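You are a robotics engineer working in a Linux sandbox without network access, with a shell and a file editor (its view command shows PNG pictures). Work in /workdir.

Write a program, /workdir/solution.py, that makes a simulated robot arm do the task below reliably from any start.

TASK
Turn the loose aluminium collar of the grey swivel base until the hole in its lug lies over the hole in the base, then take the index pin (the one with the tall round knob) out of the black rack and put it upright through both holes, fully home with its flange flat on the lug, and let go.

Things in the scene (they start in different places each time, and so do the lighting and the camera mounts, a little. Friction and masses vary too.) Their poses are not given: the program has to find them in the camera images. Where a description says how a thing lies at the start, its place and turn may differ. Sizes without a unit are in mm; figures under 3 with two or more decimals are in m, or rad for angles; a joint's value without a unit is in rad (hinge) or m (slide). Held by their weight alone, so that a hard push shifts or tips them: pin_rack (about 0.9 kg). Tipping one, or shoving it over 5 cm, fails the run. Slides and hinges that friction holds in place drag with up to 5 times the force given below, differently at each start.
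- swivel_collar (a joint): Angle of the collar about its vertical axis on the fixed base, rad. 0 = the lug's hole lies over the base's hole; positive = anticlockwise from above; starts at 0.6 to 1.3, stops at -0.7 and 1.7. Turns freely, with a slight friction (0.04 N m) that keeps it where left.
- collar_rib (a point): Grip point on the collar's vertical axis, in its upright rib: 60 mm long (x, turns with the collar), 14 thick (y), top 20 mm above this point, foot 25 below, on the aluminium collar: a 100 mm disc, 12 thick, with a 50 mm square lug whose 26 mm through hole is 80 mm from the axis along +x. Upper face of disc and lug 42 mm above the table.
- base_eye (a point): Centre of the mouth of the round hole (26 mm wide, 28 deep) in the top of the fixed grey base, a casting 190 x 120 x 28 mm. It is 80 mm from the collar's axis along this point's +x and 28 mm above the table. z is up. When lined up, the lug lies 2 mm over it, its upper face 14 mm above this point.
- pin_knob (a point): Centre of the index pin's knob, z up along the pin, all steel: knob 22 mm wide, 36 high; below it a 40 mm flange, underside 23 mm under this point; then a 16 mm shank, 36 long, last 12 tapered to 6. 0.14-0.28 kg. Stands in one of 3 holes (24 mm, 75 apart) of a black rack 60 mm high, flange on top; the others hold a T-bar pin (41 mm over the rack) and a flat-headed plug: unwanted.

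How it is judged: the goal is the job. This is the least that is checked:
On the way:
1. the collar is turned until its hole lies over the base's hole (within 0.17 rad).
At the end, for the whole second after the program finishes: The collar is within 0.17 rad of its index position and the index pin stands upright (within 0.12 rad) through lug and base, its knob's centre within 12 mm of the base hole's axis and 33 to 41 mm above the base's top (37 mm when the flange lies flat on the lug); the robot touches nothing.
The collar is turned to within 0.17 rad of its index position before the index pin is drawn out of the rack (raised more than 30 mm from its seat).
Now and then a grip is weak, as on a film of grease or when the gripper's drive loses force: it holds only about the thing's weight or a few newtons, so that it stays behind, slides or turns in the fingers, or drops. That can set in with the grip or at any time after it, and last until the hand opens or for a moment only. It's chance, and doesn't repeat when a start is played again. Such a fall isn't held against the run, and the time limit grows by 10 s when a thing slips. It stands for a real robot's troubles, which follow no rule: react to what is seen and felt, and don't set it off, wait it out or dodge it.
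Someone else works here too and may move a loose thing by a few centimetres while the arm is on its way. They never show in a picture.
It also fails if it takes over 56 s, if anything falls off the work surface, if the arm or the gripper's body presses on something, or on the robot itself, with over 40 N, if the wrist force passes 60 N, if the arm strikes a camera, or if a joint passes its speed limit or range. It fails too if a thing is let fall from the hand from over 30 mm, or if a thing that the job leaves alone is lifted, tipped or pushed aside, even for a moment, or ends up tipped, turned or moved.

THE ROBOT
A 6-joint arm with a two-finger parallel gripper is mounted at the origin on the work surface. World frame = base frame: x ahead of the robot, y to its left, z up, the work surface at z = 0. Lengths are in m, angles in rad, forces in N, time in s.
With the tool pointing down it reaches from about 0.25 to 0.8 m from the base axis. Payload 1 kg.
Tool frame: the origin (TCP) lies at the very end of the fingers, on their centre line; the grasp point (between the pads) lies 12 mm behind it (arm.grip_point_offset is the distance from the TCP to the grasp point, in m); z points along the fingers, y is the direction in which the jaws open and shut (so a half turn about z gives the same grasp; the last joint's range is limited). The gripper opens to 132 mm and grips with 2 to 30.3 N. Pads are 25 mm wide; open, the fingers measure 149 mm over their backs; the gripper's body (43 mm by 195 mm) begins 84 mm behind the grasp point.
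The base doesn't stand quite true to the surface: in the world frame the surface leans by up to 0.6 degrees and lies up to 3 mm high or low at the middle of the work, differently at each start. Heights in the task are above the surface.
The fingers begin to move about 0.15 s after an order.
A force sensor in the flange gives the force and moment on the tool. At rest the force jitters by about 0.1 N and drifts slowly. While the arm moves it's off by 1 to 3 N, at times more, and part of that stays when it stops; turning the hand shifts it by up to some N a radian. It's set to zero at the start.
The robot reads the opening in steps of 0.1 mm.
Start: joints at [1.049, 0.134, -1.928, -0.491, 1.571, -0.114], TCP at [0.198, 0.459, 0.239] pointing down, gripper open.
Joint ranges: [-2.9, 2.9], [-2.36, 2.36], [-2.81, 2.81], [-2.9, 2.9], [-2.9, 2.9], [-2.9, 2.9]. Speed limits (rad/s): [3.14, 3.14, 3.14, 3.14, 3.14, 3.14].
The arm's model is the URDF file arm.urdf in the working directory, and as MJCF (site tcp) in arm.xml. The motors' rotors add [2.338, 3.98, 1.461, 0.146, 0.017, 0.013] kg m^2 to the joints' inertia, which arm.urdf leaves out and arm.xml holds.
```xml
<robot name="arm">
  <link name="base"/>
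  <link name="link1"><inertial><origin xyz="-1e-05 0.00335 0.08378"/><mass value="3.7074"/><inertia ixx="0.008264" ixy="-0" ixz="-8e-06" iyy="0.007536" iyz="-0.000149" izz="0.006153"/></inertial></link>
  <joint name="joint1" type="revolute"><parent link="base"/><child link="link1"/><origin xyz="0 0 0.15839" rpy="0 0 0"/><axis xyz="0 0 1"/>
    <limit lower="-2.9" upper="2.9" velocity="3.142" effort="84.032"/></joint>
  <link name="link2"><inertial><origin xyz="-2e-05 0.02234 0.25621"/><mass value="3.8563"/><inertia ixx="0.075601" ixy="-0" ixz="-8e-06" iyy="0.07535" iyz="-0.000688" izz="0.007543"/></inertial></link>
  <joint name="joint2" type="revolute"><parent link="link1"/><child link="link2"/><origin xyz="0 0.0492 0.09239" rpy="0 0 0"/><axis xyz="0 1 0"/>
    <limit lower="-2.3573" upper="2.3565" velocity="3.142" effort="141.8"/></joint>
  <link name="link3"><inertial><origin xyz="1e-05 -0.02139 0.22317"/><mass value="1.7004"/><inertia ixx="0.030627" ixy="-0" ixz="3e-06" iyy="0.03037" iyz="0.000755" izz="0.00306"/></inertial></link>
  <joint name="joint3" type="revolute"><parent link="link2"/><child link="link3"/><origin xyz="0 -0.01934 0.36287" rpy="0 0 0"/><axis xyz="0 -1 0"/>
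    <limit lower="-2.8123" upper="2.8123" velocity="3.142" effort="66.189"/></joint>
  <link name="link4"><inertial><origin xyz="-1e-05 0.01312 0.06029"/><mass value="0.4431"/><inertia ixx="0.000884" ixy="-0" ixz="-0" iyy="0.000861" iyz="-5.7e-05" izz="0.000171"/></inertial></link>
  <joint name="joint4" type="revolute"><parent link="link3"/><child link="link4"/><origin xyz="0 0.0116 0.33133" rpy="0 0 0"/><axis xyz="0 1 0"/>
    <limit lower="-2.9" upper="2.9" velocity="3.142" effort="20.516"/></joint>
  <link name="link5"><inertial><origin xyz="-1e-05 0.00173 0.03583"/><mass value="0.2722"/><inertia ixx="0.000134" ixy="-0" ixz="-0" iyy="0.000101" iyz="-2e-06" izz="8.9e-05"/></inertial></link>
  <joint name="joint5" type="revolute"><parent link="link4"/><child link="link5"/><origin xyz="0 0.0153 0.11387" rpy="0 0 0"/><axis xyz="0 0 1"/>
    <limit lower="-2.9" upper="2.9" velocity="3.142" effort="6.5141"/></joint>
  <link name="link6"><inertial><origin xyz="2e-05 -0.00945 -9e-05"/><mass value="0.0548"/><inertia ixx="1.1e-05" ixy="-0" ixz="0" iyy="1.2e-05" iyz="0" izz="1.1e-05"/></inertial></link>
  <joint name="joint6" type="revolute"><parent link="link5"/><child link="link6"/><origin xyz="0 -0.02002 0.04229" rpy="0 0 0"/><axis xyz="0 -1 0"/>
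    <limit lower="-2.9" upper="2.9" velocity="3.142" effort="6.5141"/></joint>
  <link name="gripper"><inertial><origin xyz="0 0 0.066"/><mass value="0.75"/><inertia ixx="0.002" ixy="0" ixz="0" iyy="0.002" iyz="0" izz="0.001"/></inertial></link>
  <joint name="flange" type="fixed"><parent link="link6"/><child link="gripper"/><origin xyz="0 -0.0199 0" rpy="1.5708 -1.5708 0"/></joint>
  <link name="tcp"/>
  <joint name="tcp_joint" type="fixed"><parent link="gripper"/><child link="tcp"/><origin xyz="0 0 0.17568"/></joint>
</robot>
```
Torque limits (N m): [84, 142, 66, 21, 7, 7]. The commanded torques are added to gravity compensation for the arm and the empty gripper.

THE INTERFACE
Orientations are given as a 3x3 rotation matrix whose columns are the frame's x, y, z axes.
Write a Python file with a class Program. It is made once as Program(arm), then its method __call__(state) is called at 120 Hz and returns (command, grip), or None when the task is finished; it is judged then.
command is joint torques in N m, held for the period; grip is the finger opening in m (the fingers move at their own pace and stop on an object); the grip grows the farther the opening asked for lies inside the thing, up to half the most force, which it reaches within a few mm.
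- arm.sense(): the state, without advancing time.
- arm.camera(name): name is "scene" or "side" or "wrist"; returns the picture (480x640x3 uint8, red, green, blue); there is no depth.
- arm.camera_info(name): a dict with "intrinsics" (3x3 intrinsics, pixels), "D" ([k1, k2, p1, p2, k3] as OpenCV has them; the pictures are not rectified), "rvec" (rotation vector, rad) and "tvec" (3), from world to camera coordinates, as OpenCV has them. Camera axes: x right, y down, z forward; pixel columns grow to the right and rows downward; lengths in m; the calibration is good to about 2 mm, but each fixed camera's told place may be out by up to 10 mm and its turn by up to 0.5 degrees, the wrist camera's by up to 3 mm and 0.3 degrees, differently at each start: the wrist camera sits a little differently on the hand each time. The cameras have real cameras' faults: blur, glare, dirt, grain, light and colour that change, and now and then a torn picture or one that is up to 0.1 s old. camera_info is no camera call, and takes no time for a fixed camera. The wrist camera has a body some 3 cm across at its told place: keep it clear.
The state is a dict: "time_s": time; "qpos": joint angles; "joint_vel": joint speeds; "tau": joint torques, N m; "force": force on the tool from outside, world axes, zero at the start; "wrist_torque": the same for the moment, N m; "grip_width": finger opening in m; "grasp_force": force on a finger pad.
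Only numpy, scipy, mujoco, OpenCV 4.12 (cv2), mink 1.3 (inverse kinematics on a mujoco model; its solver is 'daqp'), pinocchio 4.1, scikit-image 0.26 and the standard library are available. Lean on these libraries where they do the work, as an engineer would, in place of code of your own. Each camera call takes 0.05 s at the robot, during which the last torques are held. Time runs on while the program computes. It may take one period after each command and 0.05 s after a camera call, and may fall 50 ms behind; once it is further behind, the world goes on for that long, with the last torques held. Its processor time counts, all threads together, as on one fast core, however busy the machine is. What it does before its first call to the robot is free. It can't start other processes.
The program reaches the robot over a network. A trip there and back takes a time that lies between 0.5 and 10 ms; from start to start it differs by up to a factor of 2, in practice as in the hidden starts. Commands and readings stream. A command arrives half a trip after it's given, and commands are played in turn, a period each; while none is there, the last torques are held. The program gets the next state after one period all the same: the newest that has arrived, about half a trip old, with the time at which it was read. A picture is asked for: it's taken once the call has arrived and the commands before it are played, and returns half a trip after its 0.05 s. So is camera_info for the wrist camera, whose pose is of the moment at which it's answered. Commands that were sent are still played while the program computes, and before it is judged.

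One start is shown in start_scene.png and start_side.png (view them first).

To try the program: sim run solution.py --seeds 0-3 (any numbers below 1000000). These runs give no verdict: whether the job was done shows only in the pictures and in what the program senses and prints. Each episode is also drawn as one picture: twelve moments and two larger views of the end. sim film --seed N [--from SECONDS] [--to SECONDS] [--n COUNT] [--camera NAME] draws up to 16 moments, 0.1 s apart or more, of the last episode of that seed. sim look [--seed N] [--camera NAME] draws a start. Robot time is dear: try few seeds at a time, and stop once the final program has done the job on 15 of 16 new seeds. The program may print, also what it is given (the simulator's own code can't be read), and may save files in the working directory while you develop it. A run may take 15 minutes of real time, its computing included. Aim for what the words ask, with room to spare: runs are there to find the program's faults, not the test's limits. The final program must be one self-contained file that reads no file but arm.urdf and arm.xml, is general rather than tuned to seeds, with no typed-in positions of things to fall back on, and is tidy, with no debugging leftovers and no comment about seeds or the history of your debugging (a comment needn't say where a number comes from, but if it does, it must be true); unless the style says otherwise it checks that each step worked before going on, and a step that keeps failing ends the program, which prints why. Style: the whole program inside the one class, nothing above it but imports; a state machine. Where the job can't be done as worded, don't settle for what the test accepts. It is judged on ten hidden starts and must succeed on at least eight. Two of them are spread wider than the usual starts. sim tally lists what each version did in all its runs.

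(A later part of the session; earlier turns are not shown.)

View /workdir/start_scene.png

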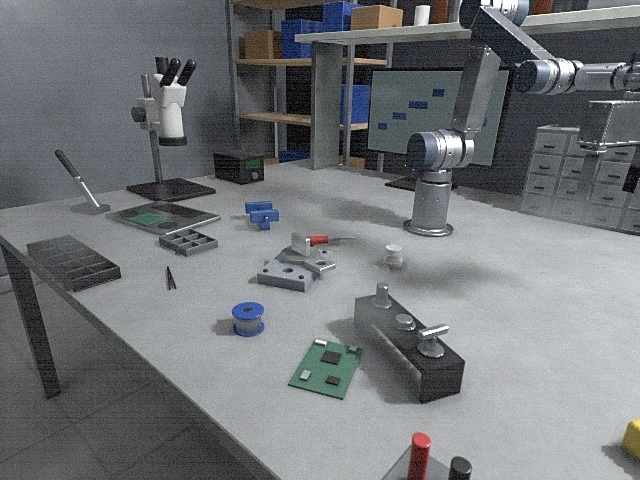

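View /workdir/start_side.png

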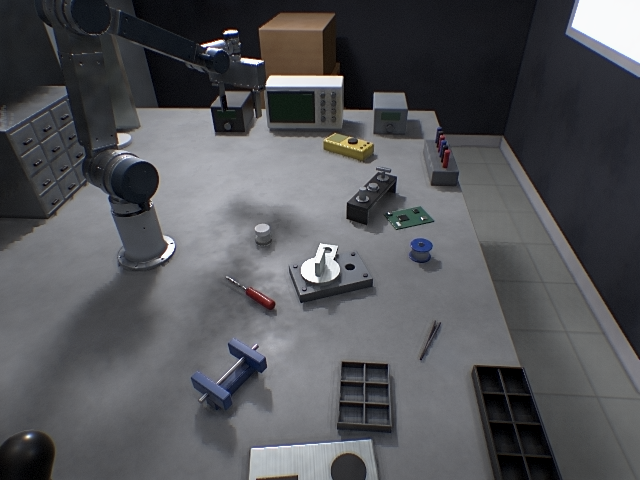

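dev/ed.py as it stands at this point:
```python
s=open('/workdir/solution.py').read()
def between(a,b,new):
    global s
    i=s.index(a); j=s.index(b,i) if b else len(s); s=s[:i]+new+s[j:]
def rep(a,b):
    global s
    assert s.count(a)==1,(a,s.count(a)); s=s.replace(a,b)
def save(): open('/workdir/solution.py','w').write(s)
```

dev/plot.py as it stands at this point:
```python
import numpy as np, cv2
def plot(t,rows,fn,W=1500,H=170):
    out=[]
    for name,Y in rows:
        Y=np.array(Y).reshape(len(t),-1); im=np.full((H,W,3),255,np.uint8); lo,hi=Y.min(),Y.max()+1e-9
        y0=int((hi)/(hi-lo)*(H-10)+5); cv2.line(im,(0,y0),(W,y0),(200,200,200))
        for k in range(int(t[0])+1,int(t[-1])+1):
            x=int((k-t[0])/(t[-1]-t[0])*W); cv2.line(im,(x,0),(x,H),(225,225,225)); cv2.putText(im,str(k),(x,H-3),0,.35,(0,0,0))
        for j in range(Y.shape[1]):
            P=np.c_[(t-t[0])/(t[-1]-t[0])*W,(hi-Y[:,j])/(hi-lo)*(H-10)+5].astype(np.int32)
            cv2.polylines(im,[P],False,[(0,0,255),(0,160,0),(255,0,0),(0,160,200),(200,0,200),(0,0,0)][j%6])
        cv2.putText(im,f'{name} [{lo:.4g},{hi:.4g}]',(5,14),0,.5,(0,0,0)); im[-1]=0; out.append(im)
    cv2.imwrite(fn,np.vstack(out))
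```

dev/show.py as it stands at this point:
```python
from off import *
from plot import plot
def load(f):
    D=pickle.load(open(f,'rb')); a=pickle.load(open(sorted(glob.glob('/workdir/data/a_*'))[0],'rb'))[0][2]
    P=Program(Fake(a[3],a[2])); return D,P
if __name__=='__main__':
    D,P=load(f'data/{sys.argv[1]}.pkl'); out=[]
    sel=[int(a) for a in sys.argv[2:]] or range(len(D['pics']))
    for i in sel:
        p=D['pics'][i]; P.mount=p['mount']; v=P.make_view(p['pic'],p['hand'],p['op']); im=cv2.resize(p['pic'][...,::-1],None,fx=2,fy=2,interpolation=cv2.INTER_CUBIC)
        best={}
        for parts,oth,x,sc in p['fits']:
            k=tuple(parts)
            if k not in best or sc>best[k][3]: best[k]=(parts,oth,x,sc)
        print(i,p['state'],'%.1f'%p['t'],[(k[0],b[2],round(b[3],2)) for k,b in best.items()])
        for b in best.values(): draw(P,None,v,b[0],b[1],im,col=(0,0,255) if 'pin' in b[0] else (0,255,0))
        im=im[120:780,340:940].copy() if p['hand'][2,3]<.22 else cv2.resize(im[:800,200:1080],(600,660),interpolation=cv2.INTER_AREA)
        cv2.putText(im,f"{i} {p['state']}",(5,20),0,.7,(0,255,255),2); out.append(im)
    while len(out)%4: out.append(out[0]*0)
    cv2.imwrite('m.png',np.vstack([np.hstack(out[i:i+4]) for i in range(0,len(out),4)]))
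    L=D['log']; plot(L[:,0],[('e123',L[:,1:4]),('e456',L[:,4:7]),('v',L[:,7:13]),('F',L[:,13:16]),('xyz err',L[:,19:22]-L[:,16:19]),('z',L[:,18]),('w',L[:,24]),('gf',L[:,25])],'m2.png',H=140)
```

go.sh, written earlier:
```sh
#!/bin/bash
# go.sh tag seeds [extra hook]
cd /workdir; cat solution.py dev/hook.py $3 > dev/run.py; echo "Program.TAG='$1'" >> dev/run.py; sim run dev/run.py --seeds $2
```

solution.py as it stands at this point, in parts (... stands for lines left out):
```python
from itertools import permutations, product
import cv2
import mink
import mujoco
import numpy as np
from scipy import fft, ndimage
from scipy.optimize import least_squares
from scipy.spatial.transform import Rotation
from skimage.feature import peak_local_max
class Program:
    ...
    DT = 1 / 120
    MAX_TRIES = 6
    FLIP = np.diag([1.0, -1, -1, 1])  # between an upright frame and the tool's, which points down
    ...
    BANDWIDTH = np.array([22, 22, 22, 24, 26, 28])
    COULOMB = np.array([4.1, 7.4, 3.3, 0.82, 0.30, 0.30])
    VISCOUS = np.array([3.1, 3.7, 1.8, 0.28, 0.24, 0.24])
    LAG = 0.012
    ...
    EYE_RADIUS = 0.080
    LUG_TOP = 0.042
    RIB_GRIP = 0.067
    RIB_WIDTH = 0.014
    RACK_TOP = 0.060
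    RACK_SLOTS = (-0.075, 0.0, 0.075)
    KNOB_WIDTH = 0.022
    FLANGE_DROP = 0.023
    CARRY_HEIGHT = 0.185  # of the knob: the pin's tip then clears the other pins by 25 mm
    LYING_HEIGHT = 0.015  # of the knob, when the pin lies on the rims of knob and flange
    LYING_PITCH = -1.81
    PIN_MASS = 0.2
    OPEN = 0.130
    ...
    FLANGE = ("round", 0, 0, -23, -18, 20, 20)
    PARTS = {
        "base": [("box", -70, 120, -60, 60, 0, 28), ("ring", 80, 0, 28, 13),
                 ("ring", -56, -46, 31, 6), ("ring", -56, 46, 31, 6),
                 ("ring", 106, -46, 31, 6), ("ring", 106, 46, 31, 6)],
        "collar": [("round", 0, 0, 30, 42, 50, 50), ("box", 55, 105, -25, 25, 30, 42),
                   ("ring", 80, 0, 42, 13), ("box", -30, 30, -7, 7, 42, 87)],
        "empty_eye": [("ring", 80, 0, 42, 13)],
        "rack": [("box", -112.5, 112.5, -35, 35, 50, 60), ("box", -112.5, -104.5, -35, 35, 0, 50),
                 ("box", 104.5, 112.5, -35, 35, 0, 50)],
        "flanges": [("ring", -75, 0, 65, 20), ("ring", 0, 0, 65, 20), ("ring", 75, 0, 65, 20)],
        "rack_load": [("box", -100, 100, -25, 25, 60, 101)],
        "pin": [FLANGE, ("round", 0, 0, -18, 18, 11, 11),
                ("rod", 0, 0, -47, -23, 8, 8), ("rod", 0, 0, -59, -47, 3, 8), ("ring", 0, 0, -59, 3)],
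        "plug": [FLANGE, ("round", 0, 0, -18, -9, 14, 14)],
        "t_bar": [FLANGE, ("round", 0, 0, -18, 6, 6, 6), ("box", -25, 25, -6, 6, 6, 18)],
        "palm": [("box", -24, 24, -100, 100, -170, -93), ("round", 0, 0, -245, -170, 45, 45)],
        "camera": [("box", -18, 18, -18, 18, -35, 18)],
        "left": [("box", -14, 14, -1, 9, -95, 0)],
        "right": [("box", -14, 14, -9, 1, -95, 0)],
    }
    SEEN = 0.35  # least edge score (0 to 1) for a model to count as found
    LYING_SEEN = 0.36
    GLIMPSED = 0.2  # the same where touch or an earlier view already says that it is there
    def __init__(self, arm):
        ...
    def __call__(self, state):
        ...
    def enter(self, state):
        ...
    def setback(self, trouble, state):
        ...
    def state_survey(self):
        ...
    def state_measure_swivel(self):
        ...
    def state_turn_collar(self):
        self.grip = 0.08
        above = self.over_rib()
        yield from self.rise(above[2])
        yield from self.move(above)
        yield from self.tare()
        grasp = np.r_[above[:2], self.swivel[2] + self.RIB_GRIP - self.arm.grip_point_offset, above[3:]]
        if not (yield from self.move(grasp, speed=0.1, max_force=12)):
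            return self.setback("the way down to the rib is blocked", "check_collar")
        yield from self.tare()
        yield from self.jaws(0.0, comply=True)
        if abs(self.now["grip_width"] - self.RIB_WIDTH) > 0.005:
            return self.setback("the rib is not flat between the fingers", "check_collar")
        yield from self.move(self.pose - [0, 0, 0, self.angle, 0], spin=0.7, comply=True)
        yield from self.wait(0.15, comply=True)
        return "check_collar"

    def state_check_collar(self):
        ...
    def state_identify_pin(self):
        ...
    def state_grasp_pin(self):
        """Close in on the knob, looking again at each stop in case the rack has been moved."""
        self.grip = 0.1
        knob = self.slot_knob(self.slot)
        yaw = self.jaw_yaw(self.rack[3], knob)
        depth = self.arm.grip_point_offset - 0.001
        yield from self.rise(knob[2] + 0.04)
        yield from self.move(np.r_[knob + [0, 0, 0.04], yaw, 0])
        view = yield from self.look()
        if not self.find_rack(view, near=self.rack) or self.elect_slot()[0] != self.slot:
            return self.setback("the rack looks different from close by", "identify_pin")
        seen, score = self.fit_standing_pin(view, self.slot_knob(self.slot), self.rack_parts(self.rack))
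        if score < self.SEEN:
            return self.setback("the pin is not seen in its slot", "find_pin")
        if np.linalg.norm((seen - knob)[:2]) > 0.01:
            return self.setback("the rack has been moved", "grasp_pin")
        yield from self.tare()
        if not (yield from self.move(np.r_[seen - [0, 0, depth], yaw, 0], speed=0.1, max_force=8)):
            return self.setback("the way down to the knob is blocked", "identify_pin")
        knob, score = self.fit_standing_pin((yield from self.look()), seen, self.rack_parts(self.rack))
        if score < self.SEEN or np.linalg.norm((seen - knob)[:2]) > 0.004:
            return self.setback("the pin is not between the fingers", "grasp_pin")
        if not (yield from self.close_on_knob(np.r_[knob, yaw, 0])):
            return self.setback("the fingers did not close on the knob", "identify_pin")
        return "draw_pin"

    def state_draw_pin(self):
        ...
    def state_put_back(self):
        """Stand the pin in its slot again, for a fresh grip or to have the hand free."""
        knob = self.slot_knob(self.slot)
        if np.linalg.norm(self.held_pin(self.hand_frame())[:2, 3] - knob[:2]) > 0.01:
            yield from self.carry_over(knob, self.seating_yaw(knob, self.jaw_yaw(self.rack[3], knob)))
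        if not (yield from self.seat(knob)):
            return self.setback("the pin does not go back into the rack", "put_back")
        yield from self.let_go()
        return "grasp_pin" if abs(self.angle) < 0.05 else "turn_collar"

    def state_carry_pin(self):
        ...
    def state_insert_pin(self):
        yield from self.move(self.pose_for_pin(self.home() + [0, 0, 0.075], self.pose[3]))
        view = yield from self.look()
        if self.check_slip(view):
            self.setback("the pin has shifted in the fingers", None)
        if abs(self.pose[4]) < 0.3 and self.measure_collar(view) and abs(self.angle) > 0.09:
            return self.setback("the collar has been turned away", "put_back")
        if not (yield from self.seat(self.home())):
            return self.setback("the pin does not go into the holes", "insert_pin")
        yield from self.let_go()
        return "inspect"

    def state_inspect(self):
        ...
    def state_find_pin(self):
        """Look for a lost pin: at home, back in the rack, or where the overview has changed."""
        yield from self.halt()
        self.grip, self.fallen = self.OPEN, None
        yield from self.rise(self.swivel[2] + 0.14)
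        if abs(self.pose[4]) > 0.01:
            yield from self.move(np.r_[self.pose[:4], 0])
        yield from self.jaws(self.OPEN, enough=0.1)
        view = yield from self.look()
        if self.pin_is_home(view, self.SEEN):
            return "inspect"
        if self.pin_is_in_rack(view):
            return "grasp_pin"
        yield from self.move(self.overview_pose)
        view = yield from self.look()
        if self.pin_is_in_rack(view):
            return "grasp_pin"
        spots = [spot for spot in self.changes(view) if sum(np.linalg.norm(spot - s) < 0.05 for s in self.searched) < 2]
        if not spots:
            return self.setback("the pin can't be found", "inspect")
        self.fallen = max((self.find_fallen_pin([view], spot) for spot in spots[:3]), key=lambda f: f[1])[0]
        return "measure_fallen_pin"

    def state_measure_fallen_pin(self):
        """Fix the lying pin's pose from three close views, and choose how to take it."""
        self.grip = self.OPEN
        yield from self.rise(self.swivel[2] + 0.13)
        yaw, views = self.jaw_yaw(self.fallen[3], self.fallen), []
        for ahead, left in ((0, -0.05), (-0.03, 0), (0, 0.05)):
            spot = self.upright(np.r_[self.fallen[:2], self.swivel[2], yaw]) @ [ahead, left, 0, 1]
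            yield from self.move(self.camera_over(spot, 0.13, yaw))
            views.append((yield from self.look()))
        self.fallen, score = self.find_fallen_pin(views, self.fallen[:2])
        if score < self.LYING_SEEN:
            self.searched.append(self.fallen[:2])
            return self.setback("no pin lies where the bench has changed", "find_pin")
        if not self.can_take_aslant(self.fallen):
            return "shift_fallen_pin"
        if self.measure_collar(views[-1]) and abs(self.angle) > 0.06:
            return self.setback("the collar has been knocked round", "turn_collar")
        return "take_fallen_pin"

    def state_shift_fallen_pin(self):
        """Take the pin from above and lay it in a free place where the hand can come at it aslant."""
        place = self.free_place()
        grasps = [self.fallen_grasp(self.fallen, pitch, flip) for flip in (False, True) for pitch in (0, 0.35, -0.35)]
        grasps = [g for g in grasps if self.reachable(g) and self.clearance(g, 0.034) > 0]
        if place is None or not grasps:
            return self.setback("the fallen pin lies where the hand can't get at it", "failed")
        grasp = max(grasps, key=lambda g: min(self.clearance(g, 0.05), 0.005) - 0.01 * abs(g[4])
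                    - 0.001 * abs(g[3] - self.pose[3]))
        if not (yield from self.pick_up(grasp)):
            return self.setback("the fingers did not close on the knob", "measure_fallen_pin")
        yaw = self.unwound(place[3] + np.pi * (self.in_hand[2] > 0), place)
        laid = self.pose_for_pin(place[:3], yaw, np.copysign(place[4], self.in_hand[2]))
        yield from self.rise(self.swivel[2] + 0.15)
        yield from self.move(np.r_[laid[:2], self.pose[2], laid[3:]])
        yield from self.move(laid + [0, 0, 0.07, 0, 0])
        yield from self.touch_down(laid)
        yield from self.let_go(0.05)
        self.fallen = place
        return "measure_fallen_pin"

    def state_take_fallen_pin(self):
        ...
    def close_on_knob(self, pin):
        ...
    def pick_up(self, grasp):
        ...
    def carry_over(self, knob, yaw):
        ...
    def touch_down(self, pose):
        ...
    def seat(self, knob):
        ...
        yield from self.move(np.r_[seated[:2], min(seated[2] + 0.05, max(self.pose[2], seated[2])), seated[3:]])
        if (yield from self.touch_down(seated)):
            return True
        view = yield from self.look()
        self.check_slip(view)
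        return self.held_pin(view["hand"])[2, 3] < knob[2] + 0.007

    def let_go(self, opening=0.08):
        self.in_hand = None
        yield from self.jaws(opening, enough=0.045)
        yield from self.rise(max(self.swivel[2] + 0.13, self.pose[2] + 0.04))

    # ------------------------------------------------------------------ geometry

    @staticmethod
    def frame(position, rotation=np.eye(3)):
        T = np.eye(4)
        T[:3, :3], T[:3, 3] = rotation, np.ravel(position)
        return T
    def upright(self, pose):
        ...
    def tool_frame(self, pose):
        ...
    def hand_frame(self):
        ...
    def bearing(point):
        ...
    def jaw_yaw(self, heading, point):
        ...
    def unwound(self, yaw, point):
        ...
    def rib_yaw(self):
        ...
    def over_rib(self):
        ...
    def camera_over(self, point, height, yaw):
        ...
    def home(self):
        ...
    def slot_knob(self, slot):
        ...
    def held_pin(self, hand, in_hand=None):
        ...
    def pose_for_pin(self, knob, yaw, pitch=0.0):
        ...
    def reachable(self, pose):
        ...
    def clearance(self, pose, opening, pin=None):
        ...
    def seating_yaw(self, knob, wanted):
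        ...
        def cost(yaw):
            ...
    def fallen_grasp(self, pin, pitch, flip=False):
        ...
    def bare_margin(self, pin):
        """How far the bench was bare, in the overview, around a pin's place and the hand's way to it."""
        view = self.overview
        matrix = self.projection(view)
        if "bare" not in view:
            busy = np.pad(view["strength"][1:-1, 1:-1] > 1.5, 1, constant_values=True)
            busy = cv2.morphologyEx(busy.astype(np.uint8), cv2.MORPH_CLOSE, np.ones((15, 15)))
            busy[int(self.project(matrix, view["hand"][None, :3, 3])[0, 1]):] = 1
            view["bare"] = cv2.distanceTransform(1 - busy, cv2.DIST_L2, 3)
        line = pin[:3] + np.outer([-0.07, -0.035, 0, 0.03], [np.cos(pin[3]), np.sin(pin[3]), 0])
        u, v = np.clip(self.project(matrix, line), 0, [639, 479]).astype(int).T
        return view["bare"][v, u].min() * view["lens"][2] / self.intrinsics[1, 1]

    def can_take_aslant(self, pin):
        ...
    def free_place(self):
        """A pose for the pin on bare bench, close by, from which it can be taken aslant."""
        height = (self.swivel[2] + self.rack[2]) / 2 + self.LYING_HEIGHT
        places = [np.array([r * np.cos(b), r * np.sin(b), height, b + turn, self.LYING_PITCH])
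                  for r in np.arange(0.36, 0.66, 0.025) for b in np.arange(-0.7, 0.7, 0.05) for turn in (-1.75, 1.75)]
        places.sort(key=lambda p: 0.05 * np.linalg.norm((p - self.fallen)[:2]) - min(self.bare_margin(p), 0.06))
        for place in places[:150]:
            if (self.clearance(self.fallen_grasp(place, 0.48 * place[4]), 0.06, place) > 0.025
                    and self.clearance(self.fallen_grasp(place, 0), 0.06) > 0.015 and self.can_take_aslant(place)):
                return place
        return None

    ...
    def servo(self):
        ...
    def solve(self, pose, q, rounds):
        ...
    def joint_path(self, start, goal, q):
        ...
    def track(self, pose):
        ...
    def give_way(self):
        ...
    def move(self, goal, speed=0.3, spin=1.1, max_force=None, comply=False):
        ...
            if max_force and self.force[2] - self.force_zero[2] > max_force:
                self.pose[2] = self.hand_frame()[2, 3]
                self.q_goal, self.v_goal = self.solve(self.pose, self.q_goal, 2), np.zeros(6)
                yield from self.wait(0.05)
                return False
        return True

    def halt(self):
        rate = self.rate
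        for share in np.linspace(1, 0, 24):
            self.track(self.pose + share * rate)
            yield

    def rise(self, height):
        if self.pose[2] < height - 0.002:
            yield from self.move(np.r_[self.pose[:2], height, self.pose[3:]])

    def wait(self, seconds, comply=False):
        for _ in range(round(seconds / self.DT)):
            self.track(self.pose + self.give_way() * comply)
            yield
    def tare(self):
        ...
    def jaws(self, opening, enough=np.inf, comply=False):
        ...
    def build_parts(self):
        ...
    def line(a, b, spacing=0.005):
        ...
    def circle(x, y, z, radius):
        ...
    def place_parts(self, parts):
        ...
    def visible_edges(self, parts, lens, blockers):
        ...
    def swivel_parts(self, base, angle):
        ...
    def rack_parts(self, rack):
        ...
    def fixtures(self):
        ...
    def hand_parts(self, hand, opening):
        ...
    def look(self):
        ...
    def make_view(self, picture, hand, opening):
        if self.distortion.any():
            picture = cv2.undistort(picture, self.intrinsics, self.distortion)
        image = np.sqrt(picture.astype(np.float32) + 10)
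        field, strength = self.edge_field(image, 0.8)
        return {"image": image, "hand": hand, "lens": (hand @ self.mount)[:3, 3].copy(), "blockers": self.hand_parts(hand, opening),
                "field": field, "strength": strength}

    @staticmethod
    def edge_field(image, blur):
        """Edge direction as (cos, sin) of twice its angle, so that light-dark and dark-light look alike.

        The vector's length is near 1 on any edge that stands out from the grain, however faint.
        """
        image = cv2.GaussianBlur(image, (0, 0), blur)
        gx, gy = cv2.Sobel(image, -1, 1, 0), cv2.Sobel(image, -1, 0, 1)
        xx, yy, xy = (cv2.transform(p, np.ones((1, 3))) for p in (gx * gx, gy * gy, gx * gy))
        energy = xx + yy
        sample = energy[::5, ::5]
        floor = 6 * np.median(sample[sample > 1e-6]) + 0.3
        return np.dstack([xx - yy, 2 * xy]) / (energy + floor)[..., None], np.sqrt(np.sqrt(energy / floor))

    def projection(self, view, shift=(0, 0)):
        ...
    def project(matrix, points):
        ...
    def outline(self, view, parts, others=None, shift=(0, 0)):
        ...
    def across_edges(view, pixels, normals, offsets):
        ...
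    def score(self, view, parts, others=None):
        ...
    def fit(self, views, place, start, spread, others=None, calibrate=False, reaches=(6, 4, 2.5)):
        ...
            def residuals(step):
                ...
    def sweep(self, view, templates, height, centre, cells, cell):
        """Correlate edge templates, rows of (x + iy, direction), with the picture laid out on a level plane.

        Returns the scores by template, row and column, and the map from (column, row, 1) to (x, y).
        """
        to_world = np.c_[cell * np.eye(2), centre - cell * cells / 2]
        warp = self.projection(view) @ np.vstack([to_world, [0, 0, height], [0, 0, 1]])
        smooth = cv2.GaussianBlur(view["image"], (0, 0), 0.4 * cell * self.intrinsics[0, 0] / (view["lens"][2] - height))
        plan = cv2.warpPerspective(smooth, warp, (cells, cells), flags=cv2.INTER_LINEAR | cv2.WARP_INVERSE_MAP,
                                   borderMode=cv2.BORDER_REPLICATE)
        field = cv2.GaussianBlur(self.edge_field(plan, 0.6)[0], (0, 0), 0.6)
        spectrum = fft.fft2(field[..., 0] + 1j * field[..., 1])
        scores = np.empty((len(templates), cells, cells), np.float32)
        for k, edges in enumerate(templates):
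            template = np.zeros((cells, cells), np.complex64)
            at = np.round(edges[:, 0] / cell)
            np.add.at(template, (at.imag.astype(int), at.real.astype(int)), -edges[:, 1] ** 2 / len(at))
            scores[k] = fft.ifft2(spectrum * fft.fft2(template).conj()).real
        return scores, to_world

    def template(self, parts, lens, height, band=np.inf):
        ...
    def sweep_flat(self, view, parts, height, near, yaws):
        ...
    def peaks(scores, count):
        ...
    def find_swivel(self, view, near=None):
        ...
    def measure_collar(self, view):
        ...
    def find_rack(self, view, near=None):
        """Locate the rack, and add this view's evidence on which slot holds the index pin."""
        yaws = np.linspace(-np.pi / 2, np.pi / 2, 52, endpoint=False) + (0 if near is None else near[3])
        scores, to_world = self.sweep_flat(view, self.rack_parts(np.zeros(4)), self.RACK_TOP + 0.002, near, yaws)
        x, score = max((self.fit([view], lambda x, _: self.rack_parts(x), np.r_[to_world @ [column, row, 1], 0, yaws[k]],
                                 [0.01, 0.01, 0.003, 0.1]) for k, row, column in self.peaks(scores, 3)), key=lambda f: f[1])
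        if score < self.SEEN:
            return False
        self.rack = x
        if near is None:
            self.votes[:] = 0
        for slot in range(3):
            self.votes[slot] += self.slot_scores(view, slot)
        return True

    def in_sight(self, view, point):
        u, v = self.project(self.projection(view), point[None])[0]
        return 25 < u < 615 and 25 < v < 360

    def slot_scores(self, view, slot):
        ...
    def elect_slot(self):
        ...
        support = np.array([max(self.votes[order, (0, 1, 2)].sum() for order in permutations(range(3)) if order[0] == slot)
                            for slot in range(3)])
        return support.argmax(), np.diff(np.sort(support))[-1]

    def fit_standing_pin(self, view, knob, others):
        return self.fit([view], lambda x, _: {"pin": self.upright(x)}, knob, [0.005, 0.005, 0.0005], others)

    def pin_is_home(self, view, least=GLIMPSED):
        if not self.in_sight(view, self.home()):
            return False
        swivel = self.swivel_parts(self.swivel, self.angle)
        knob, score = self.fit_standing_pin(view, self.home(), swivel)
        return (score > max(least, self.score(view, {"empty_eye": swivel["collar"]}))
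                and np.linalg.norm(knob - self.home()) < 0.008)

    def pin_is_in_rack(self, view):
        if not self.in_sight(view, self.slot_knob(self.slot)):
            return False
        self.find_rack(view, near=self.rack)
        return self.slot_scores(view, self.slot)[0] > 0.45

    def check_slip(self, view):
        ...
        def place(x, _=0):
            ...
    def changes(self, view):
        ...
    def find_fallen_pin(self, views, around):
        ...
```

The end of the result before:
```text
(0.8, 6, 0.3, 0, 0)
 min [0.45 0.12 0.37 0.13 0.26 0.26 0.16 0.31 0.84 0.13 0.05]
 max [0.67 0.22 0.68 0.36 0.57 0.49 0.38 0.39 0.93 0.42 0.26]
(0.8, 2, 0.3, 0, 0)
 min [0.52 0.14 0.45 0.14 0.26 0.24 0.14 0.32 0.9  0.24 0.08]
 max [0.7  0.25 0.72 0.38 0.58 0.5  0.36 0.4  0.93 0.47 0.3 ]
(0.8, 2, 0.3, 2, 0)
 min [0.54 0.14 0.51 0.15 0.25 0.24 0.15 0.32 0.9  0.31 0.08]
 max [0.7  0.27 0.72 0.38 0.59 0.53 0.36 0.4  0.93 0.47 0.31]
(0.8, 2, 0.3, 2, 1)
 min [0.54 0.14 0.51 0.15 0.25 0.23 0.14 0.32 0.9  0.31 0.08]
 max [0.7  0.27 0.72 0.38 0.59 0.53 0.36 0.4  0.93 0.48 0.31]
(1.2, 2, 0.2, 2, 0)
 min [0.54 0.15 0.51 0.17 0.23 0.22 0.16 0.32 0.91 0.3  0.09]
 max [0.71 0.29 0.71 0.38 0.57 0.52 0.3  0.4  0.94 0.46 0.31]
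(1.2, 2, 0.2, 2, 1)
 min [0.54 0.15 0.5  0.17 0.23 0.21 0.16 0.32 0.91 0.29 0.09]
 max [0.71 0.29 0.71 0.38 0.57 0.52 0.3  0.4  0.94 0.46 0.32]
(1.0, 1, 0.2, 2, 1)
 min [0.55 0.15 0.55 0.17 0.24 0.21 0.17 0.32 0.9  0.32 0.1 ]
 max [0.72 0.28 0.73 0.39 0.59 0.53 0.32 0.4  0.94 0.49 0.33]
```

```bash
cd /workdir; cat > dev/edit4.py <<'E'
from ed import *
rep('''        field, strength = self.edge_field(image, 0.8)
''','''        grey = image.mean(axis=2, keepdims=True)
        image = grey + cv2.GaussianBlur(image - grey, (0, 0), 2)
        field, strength = self.edge_field(image, 0.9, 1.5)
''')
rep('def edge_field(image, blur):','def edge_field(image, blur, grain):')
rep('floor = 6 * np.median(sample[sample > 1e-6]) + 0.3','floor = grain * np.median(sample[sample > 1e-6]) + 0.25')
rep('self.edge_field(plan, 0.6)','self.edge_field(plan, 0.6, 6)')
rep('[1:-1, 1:-1] > 1.5,','[1:-1, 1:-1] > 1.8,')
rep('("box", -24, 24, -100, 100, -170, -93)','("box", -22, 22, -98, 98, -170, -96)')
rep('25 < v < 360','25 < v < 335')
between('    def let_go','    # ------------------------------------------------------------------ geometry','''    def let_go(self):
        self.in_hand = None
        yield from self.jaws(0.05, enough=0.045)
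        yield from self.rise(max(self.swivel[2] + 0.13, self.pose[2] + 0.04))

''')
rep('self.let_go(0.05)','self.let_go()')
rep('''        yaw, views = self.jaw_yaw(self.fallen[3], self.fallen), []
''','''        yaw, views = self.unwound(self.fallen[3], self.fallen), []
        if not self.can_take_aslant(self.fallen):
            yaw = self.jaw_yaw(yaw, self.fallen)
''')
rep('''        places.sort(key=lambda p: 0.05 * np.linalg.norm((p - self.fallen)[:2]) - min(self.bare_margin(p), 0.06))
''','''        places.sort(key=lambda p: 0.05 * np.linalg.norm((p - self.fallen)[:2])
                    - 0.003 * np.cos(p[3] - self.fallen[3]) - min(self.bare_margin(p), 0.06))
''')
between('    def halt','    def rise','''    def halt(self):
        """Brake an interrupted move."""
        rate = self.rate
        periods = max(np.linalg.norm(rate[:3]) / 2, abs(rate[3:]).max() / 10) / self.DT ** 2
        for share in np.linspace(1, 0, int(periods) + 2):
            self.track(self.pose + share * rate)
            yield

''')
rep('''        yield from self.halt()
        self.grip, self.fallen = self.OPEN, None
        yield from self.rise(self.swivel[2] + 0.14)
''','''        self.grip, self.fallen = 0.05, None
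        yield from self.halt()
        yield from self.wait(0.25)
        yield from self.rise(self.swivel[2] + 0.14)
''')
rep('speed=0.1, max_force=8','speed=0.07, max_force=8')
rep('speed=0.1, max_force=12','speed=0.08, max_force=12')
rep('''        x, score = max((self.fit([view], lambda x, _: self.rack_parts(x), np.r_[to_world @ [column, row, 1], 0, yaws[k]],
                                 [0.01, 0.01, 0.003, 0.1]) for k, row, column in self.peaks(scores, 3)), key=lambda f: f[1])
''','''        z = 0 if near is None else near[2]
        spread = [0.01, 0.01, 0.003 if view["lens"][2] < 0.4 else 0.0003, 0.1]
        fits = [self.fit([view], lambda x, _: self.rack_parts(x), np.r_[to_world @ [column, row, 1], z, yaws[k]], spread)
                for k, row, column in self.peaks(scores, 3)]
        x, score = max(fits, key=lambda f: f[1])
''')
between('    def pin_is_home','    def pin_is_in_rack','''    def pin_is_home(self, view):
        """Does the picture match the pin at home better than it matches the open hole?"""
        if not self.in_sight(view, self.home()):
            return False
        knob, score = self.fit_standing_pin(view, self.home(), self.swivel_parts(self.swivel, self.angle))
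        _, empty = self.fit([view], lambda x, _: {"empty_eye": self.upright(x)}, self.swivel + [0, 0, 0, self.angle],
                            [0.001, 0.001, 0.001, 0.01], reaches=(2.5,))
        return score > max(self.GLIMPSED, empty - 0.2) and np.linalg.norm(knob - self.home()) < 0.008

''')
rep('self.pin_is_home(view, self.SEEN)','self.pin_is_home(view)')
save()
E
python3 dev/edit4.py; dev/go.sh r4 9-16 | grep -v '^    \[' ; 
```

```text
seed 9: ran (24.62 s, 0.84 s of it while the program computed)
  peaks (forces smoothed over 0.04 s; joint_speed as a share of its limit): {'wrist_N': 10.06, 'joint_speed': 0.65}
  printed:
    Done: the pin is home.
    t=23.3 mount [ 0.0672 -0.0037 -0.1568] sw [ 0.4714 -0.1176  0.0003  0.2232] ang 0.005154902766942691 rack [ 0.6161  0.2966 -0.0012 -1.1053]
    file r4_112.0271
seed 10: ran (25.1 s, 0.93 s of it while the program computed)
  peaks (forces smoothed over 0.04 s; joint_speed as a share of its limit): {'wrist_N': 9.81, 'joint_speed': 0.65}
  printed:
    Done: the pin is home.
    t=23.8 mount [ 0.0693 -0.0001 -0.1568] sw [ 0.565  -0.1911 -0.0017 -0.2798] ang 0.014381372372882789 rack [ 0.6483  0.282   0.0011 -1.0892]
    file r4_113.6102
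seed 11: ran (26.82 s, 1.07 s of it while the program computed)
  peaks (forces smoothed over 0.04 s; joint_speed as a share of its limit): {'wrist_N': 12.85, 'joint_speed': 0.65}
  printed:
    22.7 s, insert_pin: the pin has shifted in the fingers
    Done: the pin is home.
    t=25.5 mount [ 0.0703 -0.0039 -0.1568] sw [ 0.4258 -0.1937 -0.0045 -0.3787] ang 0.0019725001777746963 rack [ 0.3831  0.3386 -0.005  -1.4385]
    file r4_114.9836
seed 12: ran (25.98 s, 0.9 s of it while the program computed)
  peaks (forces smoothed over 0.04 s; joint_speed as a share of its limit): {'wrist_N': 20.8, 'joint_speed': 0.65}
  printed:
    Done: the pin is home.
    t=24.6 mount [ 0.0668 -0.002  -0.1568] sw [ 0.5905 -0.2054  0.0049 -0.2576] ang 0.0012443478067411648 rack [ 0.4477  0.322   0.0003 -1.1839]
    file r4_69.9320
seed 13: ran (24.2 s, 0.78 s of it while the program computed)
  peaks (forces smoothed over 0.04 s; joint_speed as a share of its limit): {'wrist_N': 6.67, 'joint_speed': 0.65}
  printed:
    Done: the pin is home.
    t=22.8 mount [ 0.0674 -0.0041 -0.1568] sw [ 0.575  -0.196  -0.0003 -0.1912] ang 0.0012542055150907283 rack [0.4571 0.201  0.0028 1.2755]
    file r4_109.8985
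seed 14: ran (23.15 s, 0.9 s of it while the program computed)
  peaks (forces smoothed over 0.04 s; joint_speed as a share of its limit): {'wrist_N': 22.76, 'joint_speed': 0.65}
  printed:
    Done: the pin is home.
    t=21.8 mount [ 0.0688 -0.0028 -0.1568] sw [ 0.6032 -0.0933  0.0011  0.2885] ang 0.005059655698396166 rack [0.4353 0.1683 0.0007 1.3014]
    file r4_109.4978
seed 15: ran (23.32 s, 1.11 s of it while the program computed)
  peaks (forces smoothed over 0.04 s; joint_speed as a share of its limit): {'wrist_N': 8.12, 'joint_speed': 0.65}
  printed:
    Done: the pin is home.
    t=22.0 mount [ 0.0681  0.0004 -0.1568] sw [ 0.4876 -0.0644 -0.0015 -0.3644] ang -0.001986825434834456 rack [ 0.553   0.1699  0.0008 -1.4352]
    file r4_123.6741
seed 16: ran (24.42 s, 0.82 s of it while the program computed)
  peaks (forces smoothed over 0.04 s; joint_speed as a share of its limit): {'wrist_N': 15.73, 'joint_speed': 0.65}
  printed:
    Done: the pin is home.
    t=23.1 mount [ 0.0696 -0.0021 -0.1568] sw [ 0.4757 -0.2001  0.0048 -0.1235] ang 0.012492676357946843 rack [ 0.6056  0.2746  0.0023 -1.1927]
    file r4_112.2440
seed 9 drawn, picture: /workdir/pics/film_19_9.png
seed 10 drawn, picture: /workdir/pics/film_19_10.png
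seed 11 drawn, picture: /workdir/pics/film_19_11.png
seed 12 drawn, picture: /workdir/pics/film_19_12.png
seed 13 drawn, picture: /workdir/pics/film_19_13.png
seed 14 drawn, picture: /workdir/pics/film_19_14.png
seed 15 drawn, picture: /workdir/pics/film_19_15.png
seed 16 drawn, picture: /workdir/pics/film_19_16.png
8 run
```

```bash
cd /workdir; cat > dev/summ.py <<'E'
import pickle,glob,sys,numpy as np,cv2,os
from plot import plot
np.set_printoptions(precision=4,suppress=True,linewidth=170)
ims=[]
for f in sorted(glob.glob(f'data/{sys.argv[1]}_*'),key=os.path.getmtime):
    D=pickle.load(open(f,'rb')); L=D['log']; S=D['states']; r=[]
    for (t0,n),(t1,_) in zip(S,S[1:]):
        k=(L[:,0]>=t0+.15)&(L[:,0]<t1)
        if n in('turn_collar','draw_pin','insert_pin','grasp_pin') and k.any():
            F=L[k,13:16]; r.append(f"{n[:5]} xy{np.linalg.norm(F[:,:2],axis=1).max():.0f} z{F[:,2].min():.0f}/{F[:,2].max():.0f}")
    h=(L[:,25]>0.1); print(f[5:-4],r,'weak',int(((L[:,25]<10)&h).sum()))
    print('   ',[(p['state'][:5],p['in_hand']) for p in D['pics'] if p['in_hand'] is not None], [ (round(x[3],2)) for x in D['pics'][-1]['fits']])
    ims.append(cv2.resize(D['pics'][-1]['pic'][100:300,215:415,::-1],None,fx=1.5,fy=1.5))
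while len(ims)%4: ims.append(ims[0]*0)
cv2.imwrite('m3.png',np.vstack([np.hstack(ims[i:i+4]) for i in range(0,len(ims),4)]))
E
python3 dev/summ.py r4; python3 dev/show.py r4_114.9836 7 8 9 10
```

View /workdir/m3.png

View /workdir/m.png

View /workdir/m2.png

```text
r4_113.6102 ['turn_ xy19 z-18/2', 'grasp xy6 z-2/2', 'draw_ xy1 z-3/1', 'inser xy3 z-5/9'] weak 2
    [('draw_', array([0.0001, 0.0093, 0.0006])), ('inser', array([0.    , 0.0086, 0.002 ]))] [np.float64(0.41), np.float64(0.12)]
r4_112.0271 ['turn_ xy7 z-1/10', 'grasp xy9 z-1/2', 'draw_ xy1 z-3/1', 'inser xy5 z-4/10'] weak 3
    [('draw_', array([-0.0005,  0.0098, -0.    ])), ('inser', array([-0.0005,  0.0096,  0.0015]))] [np.float64(0.39), np.float64(0.13)]
r4_114.9836 ['turn_ xy24 z-2/23', 'grasp xy5 z-2/2', 'draw_ xy2 z-2/0', 'inser xy4 z-4/10'] weak 4
    [('draw_', array([ 0.0001,  0.0099, -0.0003])), ('inser', array([ 0.0001,  0.0096, -0.0015]))] [np.float64(0.4), np.float64(0.18)]
r4_69.9320 ['turn_ xy24 z-10/21', 'grasp xy7 z-2/5', 'draw_ xy2 z-3/0', 'inser xy2 z-5/8'] weak 2
    [('draw_', array([-0.0011,  0.0102,  0.0013])), ('inser', array([-0.0012,  0.0102,  0.0018]))] [np.float64(0.43), np.float64(0.09)]
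r4_109.8985 ['turn_ xy7 z-6/4', 'grasp xy3 z-1/2', 'draw_ xy1 z-3/-0', 'inser xy5 z-4/9'] weak 3
    [('draw_', array([-0.0007,  0.0098,  0.0002])), ('inser', array([-0.0008,  0.0094,  0.0016]))] [np.float64(0.48), np.float64(0.13)]
r4_109.4978 ['turn_ xy29 z-2/25', 'grasp xy6 z-2/7', 'draw_ xy1 z-3/0', 'inser xy3 z-5/10'] weak 2
    [('draw_', array([-0.0004,  0.0097, -0.0003])), ('inser', array([-0.0005,  0.009 ,  0.0022]))] [np.float64(0.46), np.float64(0.16)]
r4_123.6741 ['turn_ xy9 z-6/4', 'grasp xy6 z-3/3', 'draw_ xy1 z-3/-0', 'inser xy4 z-4/9'] weak 3
    [('draw_', array([0.0005, 0.0099, 0.0001])), ('inser', array([0.0004, 0.0086, 0.0041]))] [np.float64(0.46), np.float64(0.22)]
r4_112.2440 ['turn_ xy21 z-2/22', 'grasp xy8 z-2/5', 'draw_ xy1 z-4/-0', 'inser xy5 z-5/9'] weak 2
    [('draw_', array([-0.0003,  0.01  , -0.0006])), ('inser', array([-0.0004,  0.0097,  0.0015]))] [np.float64(0.39), np.float64(0.12)]
7 grasp_pin 15.8 [('pin', array([0.3734, 0.4137, 0.0775]), np.float64(0.76))]
8 draw_pin 17.0 [('pin', array([ 0.0001,  0.0096, -0.0015]), np.float64(0.56))]
9 insert_pin 22.7 [('pin', array([ 0.0001,  0.0034, -0.0005]), np.float64(0.48)), ('base', array([ 0.4257, -0.1936, -0.0032, -0.379 ,  0.002 ]), np.float64(0.65))]
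10 inspect 25.5 [('pin', array([ 0.5002, -0.2222,  0.0605]), np.float64(0.4)), ('empty_eye', array([ 0.4261, -0.194 , -0.0046, -0.3783]), np.float64(0.18))]
```

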